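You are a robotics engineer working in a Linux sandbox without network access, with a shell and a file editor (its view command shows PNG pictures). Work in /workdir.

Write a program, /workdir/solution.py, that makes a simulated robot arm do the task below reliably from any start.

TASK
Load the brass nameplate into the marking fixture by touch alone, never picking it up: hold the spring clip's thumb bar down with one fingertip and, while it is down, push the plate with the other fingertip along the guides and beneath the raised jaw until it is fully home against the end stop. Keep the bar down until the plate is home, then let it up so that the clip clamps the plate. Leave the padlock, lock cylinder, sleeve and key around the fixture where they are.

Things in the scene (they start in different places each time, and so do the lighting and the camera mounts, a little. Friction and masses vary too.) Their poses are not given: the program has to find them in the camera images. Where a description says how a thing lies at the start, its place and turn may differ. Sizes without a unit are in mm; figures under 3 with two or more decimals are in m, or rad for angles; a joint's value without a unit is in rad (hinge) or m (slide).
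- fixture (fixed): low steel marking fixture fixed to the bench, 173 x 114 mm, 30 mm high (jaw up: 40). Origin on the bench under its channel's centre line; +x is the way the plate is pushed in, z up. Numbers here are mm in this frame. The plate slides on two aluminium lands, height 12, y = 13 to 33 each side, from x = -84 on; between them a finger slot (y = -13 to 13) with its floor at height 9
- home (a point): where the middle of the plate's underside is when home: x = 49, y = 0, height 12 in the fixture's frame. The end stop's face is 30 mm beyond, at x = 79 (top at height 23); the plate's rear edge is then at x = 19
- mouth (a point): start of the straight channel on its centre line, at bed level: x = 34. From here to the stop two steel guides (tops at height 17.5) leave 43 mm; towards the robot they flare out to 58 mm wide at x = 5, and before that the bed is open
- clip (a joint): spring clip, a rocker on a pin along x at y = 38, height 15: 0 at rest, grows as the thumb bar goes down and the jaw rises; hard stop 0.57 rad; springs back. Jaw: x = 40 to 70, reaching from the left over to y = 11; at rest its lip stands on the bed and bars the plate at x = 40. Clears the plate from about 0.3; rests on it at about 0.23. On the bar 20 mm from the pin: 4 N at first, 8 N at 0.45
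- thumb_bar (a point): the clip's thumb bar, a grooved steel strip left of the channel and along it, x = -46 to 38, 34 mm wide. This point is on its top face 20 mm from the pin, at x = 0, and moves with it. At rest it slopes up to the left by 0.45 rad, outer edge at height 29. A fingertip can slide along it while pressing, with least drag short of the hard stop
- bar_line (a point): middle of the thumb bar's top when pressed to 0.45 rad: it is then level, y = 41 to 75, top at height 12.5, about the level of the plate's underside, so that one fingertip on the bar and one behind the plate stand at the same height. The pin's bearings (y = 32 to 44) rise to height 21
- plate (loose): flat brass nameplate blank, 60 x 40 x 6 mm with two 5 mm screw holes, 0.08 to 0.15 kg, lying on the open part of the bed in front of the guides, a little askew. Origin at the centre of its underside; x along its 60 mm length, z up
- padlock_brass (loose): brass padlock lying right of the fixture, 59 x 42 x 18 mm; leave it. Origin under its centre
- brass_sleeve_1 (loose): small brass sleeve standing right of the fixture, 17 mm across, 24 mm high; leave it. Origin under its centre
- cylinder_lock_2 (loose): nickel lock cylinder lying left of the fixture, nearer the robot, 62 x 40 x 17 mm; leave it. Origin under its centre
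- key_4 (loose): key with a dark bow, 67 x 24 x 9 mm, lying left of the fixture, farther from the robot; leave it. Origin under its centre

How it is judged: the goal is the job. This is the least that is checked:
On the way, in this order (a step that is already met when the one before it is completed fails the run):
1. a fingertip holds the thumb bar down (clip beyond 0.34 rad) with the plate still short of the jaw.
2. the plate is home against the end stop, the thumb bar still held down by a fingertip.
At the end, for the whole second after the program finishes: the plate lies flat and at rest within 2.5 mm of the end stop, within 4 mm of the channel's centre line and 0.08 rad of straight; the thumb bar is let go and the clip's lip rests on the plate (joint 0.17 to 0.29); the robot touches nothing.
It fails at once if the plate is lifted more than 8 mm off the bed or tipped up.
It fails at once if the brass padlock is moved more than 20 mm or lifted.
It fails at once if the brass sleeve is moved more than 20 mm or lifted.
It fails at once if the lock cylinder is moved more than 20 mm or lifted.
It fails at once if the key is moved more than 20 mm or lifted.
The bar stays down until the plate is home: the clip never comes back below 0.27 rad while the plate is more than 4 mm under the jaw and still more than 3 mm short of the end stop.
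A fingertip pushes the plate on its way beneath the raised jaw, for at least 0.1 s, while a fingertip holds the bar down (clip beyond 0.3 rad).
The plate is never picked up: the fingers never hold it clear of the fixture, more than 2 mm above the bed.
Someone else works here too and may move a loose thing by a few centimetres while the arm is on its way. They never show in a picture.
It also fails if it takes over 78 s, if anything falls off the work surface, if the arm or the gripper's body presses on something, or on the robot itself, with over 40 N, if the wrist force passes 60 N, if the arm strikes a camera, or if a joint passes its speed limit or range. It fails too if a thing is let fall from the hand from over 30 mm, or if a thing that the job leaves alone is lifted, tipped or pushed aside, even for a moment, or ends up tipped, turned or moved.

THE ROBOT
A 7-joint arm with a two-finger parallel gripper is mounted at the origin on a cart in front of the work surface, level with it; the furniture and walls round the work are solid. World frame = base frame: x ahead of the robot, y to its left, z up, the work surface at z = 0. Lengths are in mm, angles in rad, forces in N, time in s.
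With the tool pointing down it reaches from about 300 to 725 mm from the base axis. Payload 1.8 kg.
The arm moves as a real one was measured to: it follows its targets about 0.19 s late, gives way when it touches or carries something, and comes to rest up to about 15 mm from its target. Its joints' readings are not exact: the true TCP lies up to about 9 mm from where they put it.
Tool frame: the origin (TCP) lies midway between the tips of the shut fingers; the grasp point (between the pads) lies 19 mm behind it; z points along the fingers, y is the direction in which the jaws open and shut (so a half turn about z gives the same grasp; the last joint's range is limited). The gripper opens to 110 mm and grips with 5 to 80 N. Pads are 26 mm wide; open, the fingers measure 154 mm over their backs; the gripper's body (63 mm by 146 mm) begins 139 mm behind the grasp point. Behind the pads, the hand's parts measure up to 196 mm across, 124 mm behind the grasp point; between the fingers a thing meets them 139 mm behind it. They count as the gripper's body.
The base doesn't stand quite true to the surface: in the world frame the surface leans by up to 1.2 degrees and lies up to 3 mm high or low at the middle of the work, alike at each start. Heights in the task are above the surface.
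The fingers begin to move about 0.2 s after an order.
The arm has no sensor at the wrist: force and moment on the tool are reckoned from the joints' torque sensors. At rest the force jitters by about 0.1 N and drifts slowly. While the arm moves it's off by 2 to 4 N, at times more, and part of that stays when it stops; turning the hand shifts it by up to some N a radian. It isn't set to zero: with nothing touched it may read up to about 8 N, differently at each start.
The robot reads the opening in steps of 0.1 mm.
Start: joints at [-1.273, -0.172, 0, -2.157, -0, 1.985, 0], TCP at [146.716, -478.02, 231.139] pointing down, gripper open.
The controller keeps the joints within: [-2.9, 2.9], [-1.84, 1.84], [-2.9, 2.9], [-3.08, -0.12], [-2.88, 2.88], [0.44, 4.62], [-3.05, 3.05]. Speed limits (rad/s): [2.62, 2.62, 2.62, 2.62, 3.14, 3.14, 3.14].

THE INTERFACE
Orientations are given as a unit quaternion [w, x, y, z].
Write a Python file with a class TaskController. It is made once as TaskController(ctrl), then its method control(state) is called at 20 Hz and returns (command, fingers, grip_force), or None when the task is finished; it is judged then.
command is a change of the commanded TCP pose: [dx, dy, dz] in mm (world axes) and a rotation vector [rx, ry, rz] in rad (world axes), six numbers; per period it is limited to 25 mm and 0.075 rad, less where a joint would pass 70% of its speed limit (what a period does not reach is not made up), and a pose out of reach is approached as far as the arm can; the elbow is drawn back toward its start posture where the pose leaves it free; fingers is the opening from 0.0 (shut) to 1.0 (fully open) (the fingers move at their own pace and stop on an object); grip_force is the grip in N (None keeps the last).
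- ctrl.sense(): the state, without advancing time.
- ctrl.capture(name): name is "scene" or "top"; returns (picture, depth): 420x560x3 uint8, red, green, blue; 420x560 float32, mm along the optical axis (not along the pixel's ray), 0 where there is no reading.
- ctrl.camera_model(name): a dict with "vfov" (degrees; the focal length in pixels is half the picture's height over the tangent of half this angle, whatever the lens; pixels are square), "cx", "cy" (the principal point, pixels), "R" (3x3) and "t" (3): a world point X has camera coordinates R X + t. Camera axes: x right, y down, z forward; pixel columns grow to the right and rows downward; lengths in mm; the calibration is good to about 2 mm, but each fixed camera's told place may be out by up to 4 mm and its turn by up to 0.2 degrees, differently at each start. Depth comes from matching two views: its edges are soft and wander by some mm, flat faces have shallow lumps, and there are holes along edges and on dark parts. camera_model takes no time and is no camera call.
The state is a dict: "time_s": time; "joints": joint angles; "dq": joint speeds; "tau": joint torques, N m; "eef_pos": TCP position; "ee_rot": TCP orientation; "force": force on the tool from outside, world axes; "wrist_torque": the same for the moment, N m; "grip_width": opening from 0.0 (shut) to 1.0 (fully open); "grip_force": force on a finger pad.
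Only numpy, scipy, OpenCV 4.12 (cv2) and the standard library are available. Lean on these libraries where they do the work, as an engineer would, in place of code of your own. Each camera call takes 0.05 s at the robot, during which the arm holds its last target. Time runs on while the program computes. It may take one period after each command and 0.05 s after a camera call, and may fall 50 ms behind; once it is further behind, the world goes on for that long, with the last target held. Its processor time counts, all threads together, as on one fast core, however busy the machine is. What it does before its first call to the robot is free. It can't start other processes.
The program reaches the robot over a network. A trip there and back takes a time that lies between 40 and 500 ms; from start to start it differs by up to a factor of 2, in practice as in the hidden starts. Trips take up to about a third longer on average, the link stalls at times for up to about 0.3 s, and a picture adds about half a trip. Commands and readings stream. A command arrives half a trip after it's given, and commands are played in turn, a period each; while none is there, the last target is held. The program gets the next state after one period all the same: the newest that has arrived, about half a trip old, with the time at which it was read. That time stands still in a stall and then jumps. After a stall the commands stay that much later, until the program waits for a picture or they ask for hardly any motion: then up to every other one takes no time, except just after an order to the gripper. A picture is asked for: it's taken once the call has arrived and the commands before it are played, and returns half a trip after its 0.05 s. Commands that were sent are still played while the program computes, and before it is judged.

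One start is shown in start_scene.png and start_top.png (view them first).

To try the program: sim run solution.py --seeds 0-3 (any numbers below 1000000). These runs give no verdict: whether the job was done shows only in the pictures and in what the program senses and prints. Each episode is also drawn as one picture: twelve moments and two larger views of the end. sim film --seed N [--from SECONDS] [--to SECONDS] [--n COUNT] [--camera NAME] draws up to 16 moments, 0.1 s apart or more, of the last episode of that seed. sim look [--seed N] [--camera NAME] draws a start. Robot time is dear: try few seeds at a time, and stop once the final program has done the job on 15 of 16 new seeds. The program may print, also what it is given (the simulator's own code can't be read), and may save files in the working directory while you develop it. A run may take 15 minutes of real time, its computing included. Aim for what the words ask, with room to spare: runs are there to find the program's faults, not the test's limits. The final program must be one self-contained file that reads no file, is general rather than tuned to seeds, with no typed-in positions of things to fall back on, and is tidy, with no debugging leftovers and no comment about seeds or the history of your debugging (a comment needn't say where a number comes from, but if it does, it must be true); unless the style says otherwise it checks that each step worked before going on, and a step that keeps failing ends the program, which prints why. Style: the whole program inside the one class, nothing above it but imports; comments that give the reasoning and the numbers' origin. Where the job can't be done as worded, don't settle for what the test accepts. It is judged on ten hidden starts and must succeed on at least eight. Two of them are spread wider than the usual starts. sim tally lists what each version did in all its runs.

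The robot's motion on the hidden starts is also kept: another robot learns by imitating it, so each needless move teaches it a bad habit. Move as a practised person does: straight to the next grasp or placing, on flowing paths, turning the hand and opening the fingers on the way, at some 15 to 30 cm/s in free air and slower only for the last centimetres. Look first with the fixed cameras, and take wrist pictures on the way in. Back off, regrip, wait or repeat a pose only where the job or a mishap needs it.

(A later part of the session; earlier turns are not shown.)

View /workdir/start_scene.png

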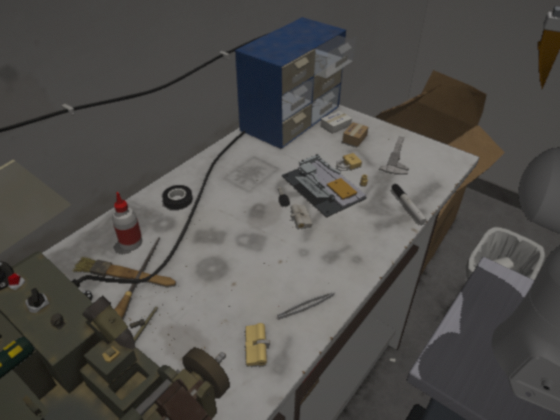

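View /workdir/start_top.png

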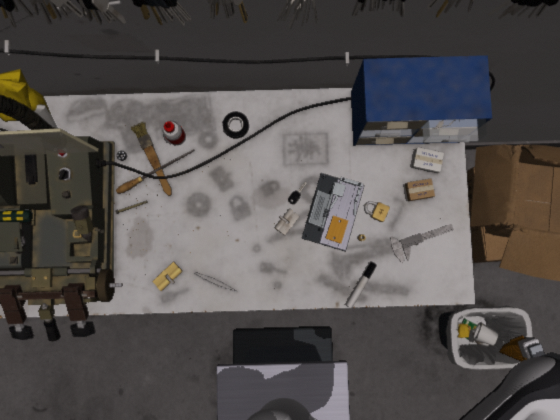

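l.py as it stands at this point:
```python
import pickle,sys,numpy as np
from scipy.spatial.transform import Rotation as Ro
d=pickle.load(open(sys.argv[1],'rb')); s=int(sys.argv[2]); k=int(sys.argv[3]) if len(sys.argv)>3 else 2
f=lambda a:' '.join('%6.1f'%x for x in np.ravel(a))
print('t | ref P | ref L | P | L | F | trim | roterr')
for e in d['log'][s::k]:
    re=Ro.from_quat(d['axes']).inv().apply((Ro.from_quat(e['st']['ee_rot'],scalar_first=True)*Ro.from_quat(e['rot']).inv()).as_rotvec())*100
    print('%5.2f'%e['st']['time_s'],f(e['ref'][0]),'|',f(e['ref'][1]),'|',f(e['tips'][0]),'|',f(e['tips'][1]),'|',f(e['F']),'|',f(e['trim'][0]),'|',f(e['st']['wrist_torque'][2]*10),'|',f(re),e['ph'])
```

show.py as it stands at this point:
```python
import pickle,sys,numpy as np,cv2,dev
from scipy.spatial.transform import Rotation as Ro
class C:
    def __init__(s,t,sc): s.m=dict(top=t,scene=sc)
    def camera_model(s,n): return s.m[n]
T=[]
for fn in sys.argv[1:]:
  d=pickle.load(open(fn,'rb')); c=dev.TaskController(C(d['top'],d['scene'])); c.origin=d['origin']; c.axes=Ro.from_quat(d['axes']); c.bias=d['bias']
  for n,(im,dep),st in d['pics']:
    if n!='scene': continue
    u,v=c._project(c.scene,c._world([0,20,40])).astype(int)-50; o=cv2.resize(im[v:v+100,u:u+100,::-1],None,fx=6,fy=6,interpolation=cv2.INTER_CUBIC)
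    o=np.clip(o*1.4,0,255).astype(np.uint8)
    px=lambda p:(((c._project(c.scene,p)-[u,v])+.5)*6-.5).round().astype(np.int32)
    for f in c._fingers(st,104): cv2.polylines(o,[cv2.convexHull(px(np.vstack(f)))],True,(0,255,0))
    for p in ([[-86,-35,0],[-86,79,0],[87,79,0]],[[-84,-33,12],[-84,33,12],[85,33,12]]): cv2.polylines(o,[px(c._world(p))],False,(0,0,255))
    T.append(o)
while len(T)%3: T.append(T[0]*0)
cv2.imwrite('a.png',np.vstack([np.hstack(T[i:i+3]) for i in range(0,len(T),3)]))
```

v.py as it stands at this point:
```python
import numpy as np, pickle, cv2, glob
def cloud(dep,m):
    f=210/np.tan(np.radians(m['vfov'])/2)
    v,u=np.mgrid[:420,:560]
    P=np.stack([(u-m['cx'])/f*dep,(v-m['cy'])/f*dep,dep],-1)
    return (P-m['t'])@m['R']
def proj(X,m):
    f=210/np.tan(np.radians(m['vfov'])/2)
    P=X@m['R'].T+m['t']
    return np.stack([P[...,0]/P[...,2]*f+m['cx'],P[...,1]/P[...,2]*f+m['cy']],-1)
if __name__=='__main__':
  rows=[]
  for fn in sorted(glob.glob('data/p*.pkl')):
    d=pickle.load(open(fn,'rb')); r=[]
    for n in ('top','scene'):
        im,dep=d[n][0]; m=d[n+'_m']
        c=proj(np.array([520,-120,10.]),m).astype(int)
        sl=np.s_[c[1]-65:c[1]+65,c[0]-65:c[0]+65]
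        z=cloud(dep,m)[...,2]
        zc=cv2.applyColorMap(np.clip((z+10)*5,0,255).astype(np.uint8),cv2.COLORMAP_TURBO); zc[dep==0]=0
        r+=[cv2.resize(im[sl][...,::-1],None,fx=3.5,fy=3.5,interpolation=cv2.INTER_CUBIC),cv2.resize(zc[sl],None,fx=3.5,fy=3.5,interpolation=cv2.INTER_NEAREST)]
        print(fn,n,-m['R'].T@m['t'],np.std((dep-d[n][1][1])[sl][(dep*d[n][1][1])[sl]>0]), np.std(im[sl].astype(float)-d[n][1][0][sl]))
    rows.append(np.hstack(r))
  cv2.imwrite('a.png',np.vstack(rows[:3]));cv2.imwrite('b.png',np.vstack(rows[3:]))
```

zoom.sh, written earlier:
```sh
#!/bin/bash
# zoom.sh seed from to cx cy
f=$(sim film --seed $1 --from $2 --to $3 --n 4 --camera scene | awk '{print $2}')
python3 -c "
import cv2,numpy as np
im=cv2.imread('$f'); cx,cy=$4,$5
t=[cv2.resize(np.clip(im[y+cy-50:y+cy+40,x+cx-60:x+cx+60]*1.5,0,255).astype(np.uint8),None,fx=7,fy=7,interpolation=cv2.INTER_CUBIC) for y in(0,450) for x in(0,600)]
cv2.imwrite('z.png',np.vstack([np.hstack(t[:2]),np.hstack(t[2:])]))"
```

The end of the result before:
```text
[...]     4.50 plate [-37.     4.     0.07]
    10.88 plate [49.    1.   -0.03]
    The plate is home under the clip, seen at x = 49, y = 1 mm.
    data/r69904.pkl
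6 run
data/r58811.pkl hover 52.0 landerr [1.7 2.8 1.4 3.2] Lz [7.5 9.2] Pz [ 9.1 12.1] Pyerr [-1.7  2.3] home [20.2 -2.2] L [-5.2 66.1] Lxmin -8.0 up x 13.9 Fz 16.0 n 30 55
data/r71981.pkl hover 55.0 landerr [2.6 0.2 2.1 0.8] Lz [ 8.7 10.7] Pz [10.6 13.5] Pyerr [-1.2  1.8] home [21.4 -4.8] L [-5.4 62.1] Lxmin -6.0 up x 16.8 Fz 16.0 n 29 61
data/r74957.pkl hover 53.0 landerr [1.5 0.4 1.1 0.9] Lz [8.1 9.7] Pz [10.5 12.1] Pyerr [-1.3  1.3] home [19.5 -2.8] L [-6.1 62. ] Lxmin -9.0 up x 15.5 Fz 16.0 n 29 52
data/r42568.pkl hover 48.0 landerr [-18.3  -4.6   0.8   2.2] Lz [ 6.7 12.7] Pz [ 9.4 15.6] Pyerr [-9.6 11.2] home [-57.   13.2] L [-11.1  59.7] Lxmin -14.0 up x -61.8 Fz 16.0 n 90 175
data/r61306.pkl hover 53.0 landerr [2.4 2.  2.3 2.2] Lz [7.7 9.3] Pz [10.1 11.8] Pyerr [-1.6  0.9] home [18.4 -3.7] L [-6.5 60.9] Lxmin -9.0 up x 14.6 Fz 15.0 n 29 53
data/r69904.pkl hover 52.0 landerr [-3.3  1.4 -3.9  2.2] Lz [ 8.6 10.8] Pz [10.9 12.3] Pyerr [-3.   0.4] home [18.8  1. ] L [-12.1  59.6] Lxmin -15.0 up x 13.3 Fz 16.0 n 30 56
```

```bash
cd /workdir; python3 l.py data/r42568.pkl 76 2 | head -60 | cut -c1-175; python3 show.py data/r42568.pkl; python3 -c "
import pickle
from v import *
d=pickle.load(open('data/r42568.pkl','rb'));print(proj(d['origin'],d['scene'])*600/560)"
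```

View /workdir/a.png

```text
t | ref P | ref L | P | L | F | trim | roterr
 4.53    0.0    0.0    0.0 |    0.0    0.0    0.0 |  -87.2    2.2   60.9 |  -12.7   56.1   57.4 |    2.1   -1.9    1.1 |    0.0    0.0    0.0 |   -0.9 |   -0.5    0.9   -0.9 _
 4.64    0.0    0.0    0.0 |    0.0    0.0    0.0 |  -86.8    2.1   58.7 |  -12.3   55.9   55.0 |    1.3   -0.9    1.6 |    0.0    0.0    0.0 |   -0.5 |   -0.6    1.2   -1.0 _
 5.12  -87.6   -0.1   51.7 |  -13.2   53.9   47.7 |  -88.1   -0.5   51.7 |  -13.7   53.5   47.6 |    1.2   -1.7    2.6 |    5.0    4.3   -1.6 |   -0.7 |   -1.4    1.1   -0.7 _
 5.22  -86.1    0.8   50.9 |  -11.8   54.9   46.8 |  -88.0   -0.5   51.6 |  -13.7   53.5   47.5 |    1.0   -1.9    2.4 |    5.0    4.3   -1.6 |   -0.8 |   -1.4    1.1   -0.8 _
 5.30  -84.1    2.0   48.4 |   -9.9   56.2   44.4 |  -88.0   -0.5   51.6 |  -13.7   53.6   47.5 |    0.9   -2.0    2.3 |    5.0    4.3   -1.6 |   -0.8 |   -1.5    1.2   -0.9 _
 5.42  -82.1    3.2   44.6 |   -8.0   57.6   40.7 |  -87.8   -0.7   51.6 |  -13.4   53.4   47.5 |    1.1   -1.7    1.9 |    4.9    4.3   -1.7 |   -0.7 |   -1.6    1.2   -1.1 _
 5.53  -80.6    4.1   39.7 |   -6.6   58.6   36.0 |  -87.0   -0.9   51.6 |  -12.7   53.2   47.6 |    0.8   -1.3    1.2 |    4.8    4.4   -1.7 |   -0.4 |   -1.8    1.2   -1.1 _
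 5.61  -80.0    4.5   34.1 |   -6.0   59.0   30.5 |  -86.2   -0.7   51.4 |  -11.9   53.5   47.4 |   -0.2   -2.0    0.7 |    4.8    4.6   -1.6 |   -0.7 |   -2.0    1.3   -1.0 _
 5.72  -80.0    4.5   28.0 |   -6.0   59.0   24.6 |  -84.6    0.3   50.0 |  -10.5   54.6   46.0 |    0.9   -2.5    1.8 |    4.9    4.9   -1.6 |   -1.0 |   -2.1    1.3   -0.8 _
 5.82  -80.0    4.5   21.7 |   -6.0   59.0   18.4 |  -83.0    1.4   47.2 |   -8.9   55.8   43.4 |    1.5   -2.0    1.5 |    5.0    5.2   -1.6 |   -0.9 |   -2.1    1.3   -0.7 _
 5.92  -80.0    4.5   15.4 |   -6.0   59.0   12.3 |  -81.4    2.4   42.6 |   -7.5   57.0   39.0 |    1.1   -1.4    2.0 |    5.2    5.4   -1.6 |   -0.7 |   -2.2    1.2   -0.5 _
 6.01  -80.0    4.5    9.5 |   -6.0   59.0    6.6 |  -80.5    3.1   37.2 |   -6.6   57.7   33.7 |    1.5   -2.7    1.8 |    5.3    5.6   -1.6 |   -1.2 |   -2.2    1.3   -0.4 _
 6.12  -80.0    4.5    4.2 |   -6.0   59.0    1.4 |  -79.6    3.9   30.4 |   -5.8   58.5   27.0 |    1.5   -2.9    1.4 |    5.2    5.8   -1.6 |   -1.1 |   -2.1    1.4   -0.3 _
 6.22  -80.0    4.5   -0.3 |   -6.0   59.0   -2.9 |  -79.3    5.5   24.7 |   -5.5   60.2   21.4 |    0.2   -2.6    4.4 |    5.1    5.7   -1.6 |    0.1 |   -1.8    1.5   -0.1 _
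 6.32  -80.0    4.5   -3.5 |   -6.0   59.0   -6.0 |  -79.1    6.1   21.5 |   -5.4   60.9   18.4 |   -0.8   -2.8    6.9 |    5.0    5.5   -1.6 |    0.8 |   -1.7    1.6    0.0 _
 6.42  -80.0    4.5   -5.2 |   -6.0   59.0   -7.8 |  -78.8    6.4   18.7 |   -5.2   61.2   15.7 |   -1.4   -3.8    8.1 |    4.8    5.2   -1.6 |    1.1 |   -1.6    1.6    0.2 _
 6.53  -80.0    4.5   -5.5 |   -6.0   59.0   -8.0 |  -78.6    6.5   15.5 |   -5.0   61.4   12.5 |   -0.9   -4.0    9.0 |    4.6    4.9   -1.7 |    1.6 |   -1.5    1.7    0.3 _
 6.62  -79.6    4.5   -5.5 |   -4.9   61.4   -8.0 |  -78.5    6.4   12.8 |   -4.9   61.3    9.8 |   -1.0   -4.2   11.2 |    3.6    2.2   -1.7 |    2.1 |   -1.4    1.8   -1.6 _
 6.72  -78.3    4.5   -5.5 |   -4.9   61.4   -8.0 |  -78.5    6.3   11.1 |   -4.8   61.2    8.2 |   -1.6   -4.1   14.8 |    3.6    2.0   -1.7 |    4.0 |   -1.3    1.9   -2.6 _
 6.82  -76.2    4.5   -5.5 |   -4.9   61.4   -8.0 |  -78.3    6.3   10.9 |   -4.7   61.2    8.1 |   -2.1   -4.5   15.5 |    3.6    1.7   -1.8 |    4.4 |   -1.1    1.9   -4.2 _
 6.92  -73.4    4.5   -5.5 |   -4.9   61.4   -8.0 |  -77.9    5.7   10.7 |   -4.7   61.2    8.1 |   -2.9   -5.0   15.6 |    3.6    1.5   -1.8 |    4.4 |   -1.0    1.7   -5.6 _
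 7.02  -70.0    4.5   -5.5 |   -4.9   61.4   -8.0 |  -78.3    4.3   10.3 |   -4.3   61.4    7.8 |   -5.4   -6.4   17.5 |    3.6    1.4   -1.8 |    6.7 |   -0.9    1.5   -7.3 _
 7.09  -66.0    4.5   -5.5 |   -4.9   61.4   -8.0 |  -78.0    3.6   10.1 |   -4.3   61.4    7.8 |   -5.2   -6.2   16.9 |    3.6    1.6   -1.8 |    6.5 |   -0.9    1.3   -9.6 _
 7.22  -61.5    4.5   -5.5 |   -4.9   61.4   -8.0 |  -76.6    3.0    9.9 |   -4.8   61.2    8.0 |   -3.5   -4.1   16.1 |    3.6    1.8   -1.7 |    4.1 |   -0.2    1.2  -11.6 _
 7.33  -56.6    4.5   -5.5 |   -4.9   61.4   -8.0 |  -74.3    2.9    9.9 |   -4.9   61.2    8.6 |   -2.4   -3.0   11.4 |    3.6    2.0   -1.6 |    3.0 |    0.7    1.0  -14.2 _
 7.39  -51.4    4.5   -5.5 |   -4.9   61.4   -8.0 |  -72.5    3.0    9.8 |   -4.9   61.3    8.8 |   -3.1   -4.0   11.3 |    3.6    2.2   -1.4 |    2.7 |    1.7    1.0  -18.0 _
 7.52  -45.8    4.4   -5.5 |   -4.9   61.4   -8.0 |  -68.7    3.7    9.4 |   -5.2   61.4    8.9 |   -3.9   -5.1   11.6 |    3.6    2.4   -1.1 |    2.1 |    3.0    1.0  -21.5 _
 7.62  -40.0    3.9   -5.5 |   -4.9   61.4   -8.0 |  -64.5    3.9    9.5 |   -5.1   61.4    9.2 |   -2.7   -4.8   11.3 |    3.6    2.5   -0.7 |    2.0 |    3.9    1.1  -25.8 _
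 7.72  -34.0    3.2   -5.5 |   -4.9   61.4   -8.0 |  -59.7    4.0    9.6 |   -5.0   61.4    9.3 |   -3.6   -4.8   11.2 |    3.6    2.6   -0.4 |    2.0 |    4.4    1.3  -30.1 _
 7.82  -28.0    2.4   -5.5 |   -4.9   61.4   -8.0 |  -54.3    4.1    9.8 |   -4.9   61.3    9.3 |   -2.1   -3.8    9.9 |    3.6    2.6   -0.1 |    1.9 |    4.6    1.4  -34.2 _
 7.92  -22.0    1.8   -5.5 |   -4.9   61.4   -8.0 |  -48.8    3.7    9.9 |   -5.4   61.0    9.0 |   -4.7   -5.5    8.7 |    3.6    2.7    0.1 |    0.6 |    4.4    1.8  -37.2 _
 8.02  -16.0    1.5   -5.5 |   -4.9   61.4   -8.0 |  -47.0    2.7   10.2 |   -8.6   60.2    8.5 |   -4.9   -5.5   11.5 |    3.6    2.9    0.3 |   -0.7 |    3.7    3.0  -40.9 _
 8.12  -13.4    1.5   -5.5 |   -4.9   61.4   -8.0 |  -45.8    0.8   11.1 |  -13.1   58.9    8.6 |   -8.3   -6.5   10.9 |    3.6    3.2    0.3 |    0.0 |    2.4    3.8  -37.4 _
 8.22  -16.4    1.5   -5.5 |   -4.9   61.4   -8.0 |  -44.2   -1.7   11.9 |  -17.4   57.1    8.6 |   -6.9   -7.9   11.6 |    3.6    3.8    0.2 |   -1.1 |    0.8    3.6  -23.9 _
 8.32  -21.5    1.8   -5.5 |   -4.9   61.4   -8.0 |  -42.2   -4.6   12.7 |  -21.3   54.8    8.9 |   -9.9   -8.4   14.0 |    3.6    4.6    0.1 |   -0.9 |   -0.8    3.1   -6.1 _
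 8.42  -28.0    2.4   -5.5 |   -4.9   61.4   -8.0 |  -40.2   -7.2   13.4 |  -24.7   52.4    9.1 |  -10.4   -7.7   13.8 |    3.6    5.9   -0.2 |   -0.8 |   -2.3    2.5   13.6 _
 8.52  -34.9    3.3   -5.5 |   -4.9   61.4   -8.0 |  -39.8   -7.9   13.7 |  -26.3   51.2    9.3 |   -9.4   -8.1   13.8 |    3.6    7.3   -0.5 |   -2.0 |   -3.4    2.2   28.3 _
 8.62  -41.3    4.0   -5.5 |   -4.9   61.4   -8.0 |  -40.2   -7.7   13.6 |  -26.3   50.9    9.1 |   -9.9   -6.8   14.7 |    3.6    8.7   -0.8 |   -2.5 |   -4.3    1.8   38.1 _
 8.72  -46.4    4.4   -5.5 |   -4.9   61.4   -8.0 |  -42.4   -6.0   13.6 |  -25.6   51.6    9.1 |   -8.9   -6.5   13.3 |    3.6    9.9   -1.1 |    1.6 |   -4.8    2.1   40.9 _
 8.82  -49.4    4.5   -5.5 |   -4.9   61.4   -8.0 |  -46.0   -3.7   13.4 |  -24.8   52.5    8.9 |   -7.9   -5.8   11.7 |    3.6   10.9   -1.4 |    5.1 |   -4.7    3.2   37.7 _
 8.92  -49.7    4.5   -5.5 |   -4.9   61.4   -8.0 |  -49.2   -0.1   12.9 |  -22.5   54.4    8.6 |   -6.9   -6.1   13.5 |    3.6   11.5   -1.7 |    6.0 |   -4.0    4.4   29.2 _
 9.02  -49.9    4.5   -5.5 |   -4.9   61.4   -8.0 |  -52.3    3.7   12.1 |  -20.1   56.5    8.0 |   -7.9   -5.7   16.7 |    3.6   11.7   -1.9 |    7.2 |   -3.1    5.4   20.4 _
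 9.12  -50.5    4.5   -5.5 |   -4.9   61.4   -8.0 |  -54.7    7.0   11.7 |  -17.5   58.7    7.8 |   -7.5   -6.8   14.9 |    3.6   11.4   -2.1 |    6.9 |   -2.3    5.6   13.0 _
 9.22  -51.3    4.5   -5.5 |   -4.9   61.4   -8.0 |  -57.9    8.3   11.4 |  -17.1   59.3    7.7 |   -6.5   -7.0   15.4 |    3.6   10.8   -2.3 |    7.1 |   -1.9    5.7    8.2 _
 9.32  -52.2    4.5   -5.5 |   -4.9   61.4   -8.0 |  -58.8    9.2   11.3 |  -16.7   59.5    7.9 |   -6.9   -7.1   13.3 |    3.6   10.2   -2.5 |    6.6 |   -1.8    5.4    6.4 _
 9.41  -53.1    4.5   -5.5 |   -4.9   61.4   -8.0 |  -59.3    9.8   10.9 |  -16.7   59.6    7.9 |   -6.7   -7.3   14.6 |    3.6    9.4   -2.5 |    7.4 |   -1.7    5.0    5.5 _
 9.49  -53.9    4.5   -5.5 |   -4.9   61.4   -8.0 |  -59.4   10.0   10.8 |  -16.4   59.6    8.0 |   -6.7   -6.7   14.8 |    3.6    8.6   -2.6 |    7.6 |   -1.6    4.8    5.0 _
 9.61  -54.5    4.5   -5.5 |   -4.9   61.4   -8.0 |  -59.6   10.0   10.6 |  -15.8   60.0    8.0 |   -6.4   -5.4   15.0 |    3.6    7.7   -2.6 |    7.9 |   -1.3    4.4    4.2 _
 9.70  -54.7    4.5   -5.5 |   -4.9   61.4   -8.0 |  -59.5    9.9   10.5 |  -14.9   60.4    8.0 |   -6.0   -6.5   15.5 |    3.6    6.9   -2.6 |    7.3 |   -1.1    4.2    3.1 _
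 9.82  -56.4    4.5   -5.5 |   -6.3   61.4   -8.0 |  -59.5    9.8   10.3 |  -13.6   61.1    8.1 |   -5.9   -6.2   14.9 |    3.6    6.9   -2.6 |    6.5 |   -0.9    3.9    3.0 _
 9.92  -60.5    4.5   -5.5 |   -9.4   61.4   -8.0 |  -59.5    9.5   10.2 |  -12.7   61.6    8.1 |   -4.9   -5.6   14.7 |    3.6    6.9   -2.6 |    5.3 |   -0.8    3.6    3.6 _
10.02  -65.4    4.5   -3.8 |  -13.2   61.4   -6.3 |  -59.5    9.4   10.2 |  -11.9   62.1    8.1 |   -4.5   -4.9   14.7 |    3.6    6.9   -2.6 |    5.0 |   -0.8    3.4    4.4 _
10.09  -69.5    4.5    1.0 |  -16.4   61.4   -1.5 |  -59.3    9.4   10.1 |  -11.3   62.5    8.2 |   -4.6   -4.5   14.0 |    3.6    6.9   -2.6 |    4.5 |   -0.8    3.2    5.2 _
10.22  -71.2    4.5    8.3 |  -17.7   61.4    5.8 |  -59.6    9.4    9.9 |  -10.9   63.0    8.1 |   -4.4   -5.0   13.9 |    3.6    6.9   -2.6 |    4.9 |   -0.6    3.1    5.2 _
10.31  -71.2    4.5   17.8 |  -17.7   61.4   15.3 |  -59.9    9.6    9.8 |  -10.6   63.2    8.3 |   -2.8   -4.8   13.5 |    3.6    6.9   -2.6 |    4.1 |   -0.4    2.7    4.8 _
10.42  -71.2    4.5   28.8 |  -17.7   61.4   26.3 |  -60.1    9.7   10.0 |   -9.9   63.6    8.9 |   -1.3   -4.2   10.7 |    3.6    6.9   -2.6 |    3.4 |   -0.1    2.0    4.1 _
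10.52  -71.2    4.5   41.0 |  -17.7   61.4   38.5 |  -61.4    9.7   11.0 |  -10.3   63.8   10.2 |   -0.7   -2.6    6.5 |    3.6    6.9   -2.6 |    1.9 |    0.1    1.6    3.5 _
10.62  -71.2    4.5   53.8 |  -17.7   61.4   51.3 |  -62.3   10.1   13.4 |  -10.5   64.2   12.8 |    0.3   -2.8    4.1 |    3.6    6.9   -2.6 |    0.5 |    0.1    1.3    2.8 _
10.72  -71.2    4.5   66.7 |  -17.7   61.4   64.2 |  -61.9   10.5   17.0 |   -9.8   64.4   16.7 |   -1.6   -4.7    3.1 |    3.6    6.9   -2.6 |    1.7 |    0.0    0.8    2.4 _
[258.07367541 278.50517515]
Traceback (most recent call last):
  File "/workdir/l.py", line 8, in <module>
    print('%5.2f'%e['st']['time_s'],f(e['ref'][0]),'|',f(e['ref'][1]),'|',f(e['tips'][0]),'|',f(e['tips'][1]),'|',f(e['F']),'|',f(e['trim'][0]),'|',f(e['st']['wrist_torque'][2]*10),'|',f(re),e['ph'])
    ~~~~~^^^^^^^^^^^^^^^^^^^^^^^^^^^^^^^^^^^^^^^^^^^^^^^^^^^^^^^^^^^^^^^^^^^^^^^^^^^^^^^^^^^^^^^^^^^^^^^^^^^^^^^^^^^^^^^^^^^^^^^^^^^^^^^^^^^^^^^^^^^^^^^^^^^^^^^^^^^^^^^^^^^^^^^^^^^^^^^^^^^^^^^^^^^^^^
BrokenPipeError: [Errno 32] Broken pipe
Traceback (most recent call last):
  File "/workdir/show.py", line 14, in <module>
    for f in c._fingers(st,104): cv2.polylines(o,[cv2.convexHull(px(np.vstack(f)))],True,(0,255,0))
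             ~~~~~~~~~~^^^^^^^^
TypeError: TaskController._fingers() takes 2 positional arguments but 3 were given
```

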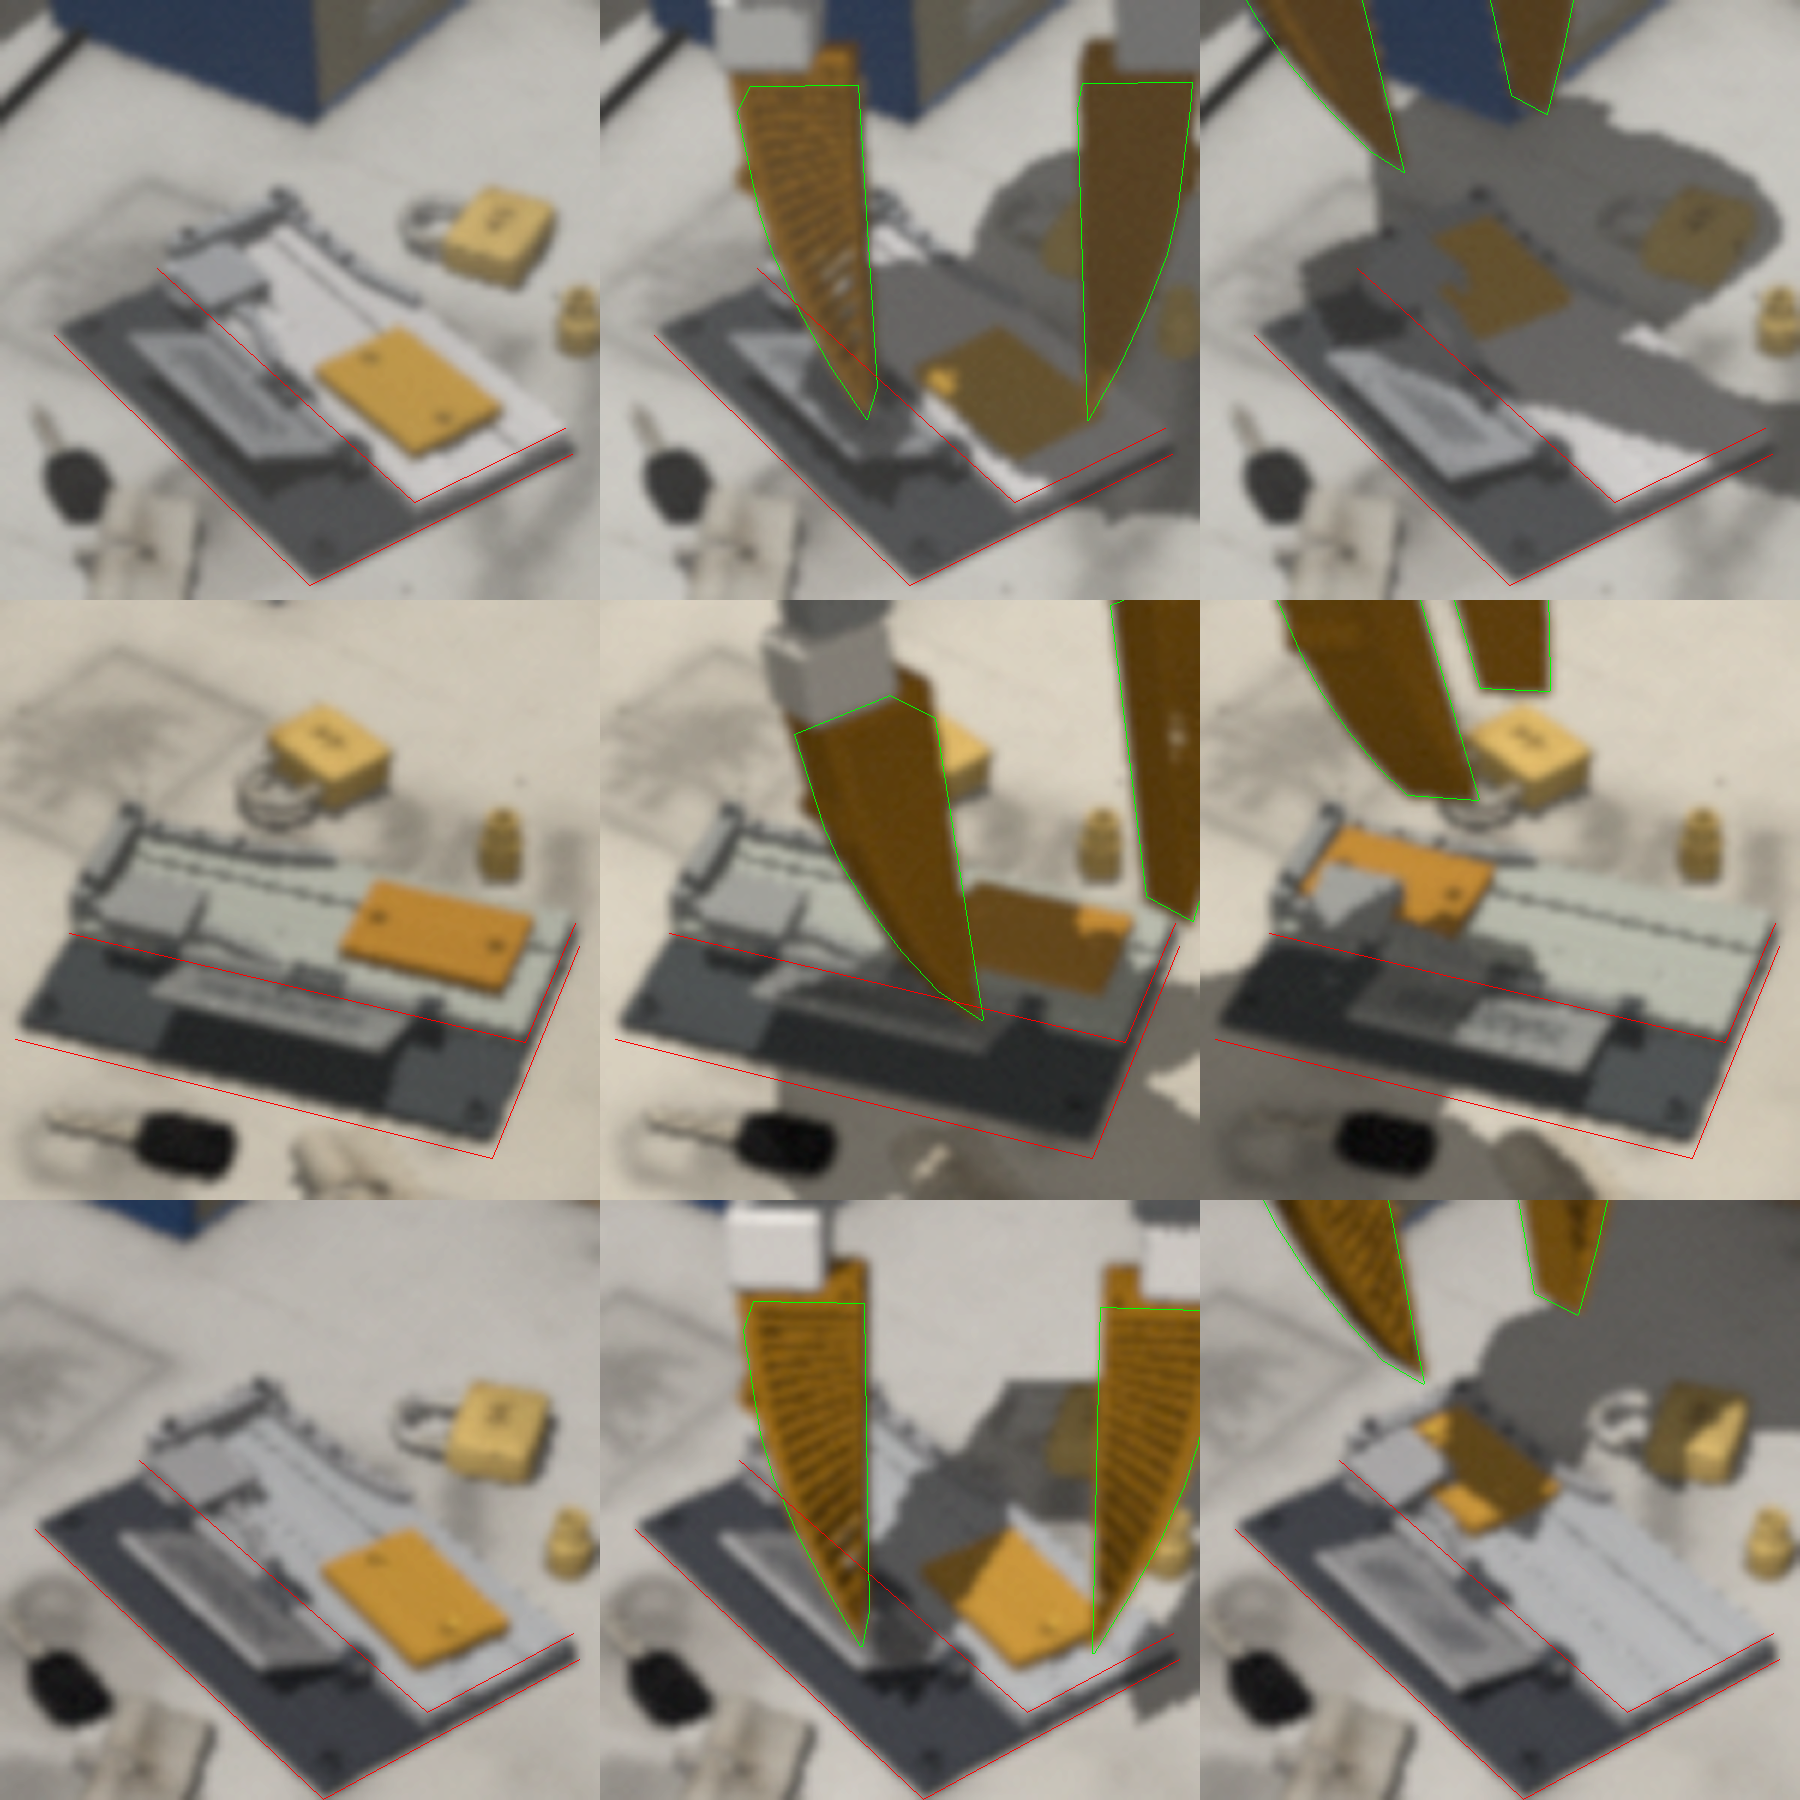

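```bash
cd /workdir; sed -i 's/for f in c._fingers(st,104)/c.state=st\n    for f in c._fingers(104)/' show.py; python3 show.py data/r42568.pkl; ./zoom.sh 7 7.1 8.0 268 275
```

View /workdir/a.png

View /workdir/z.png

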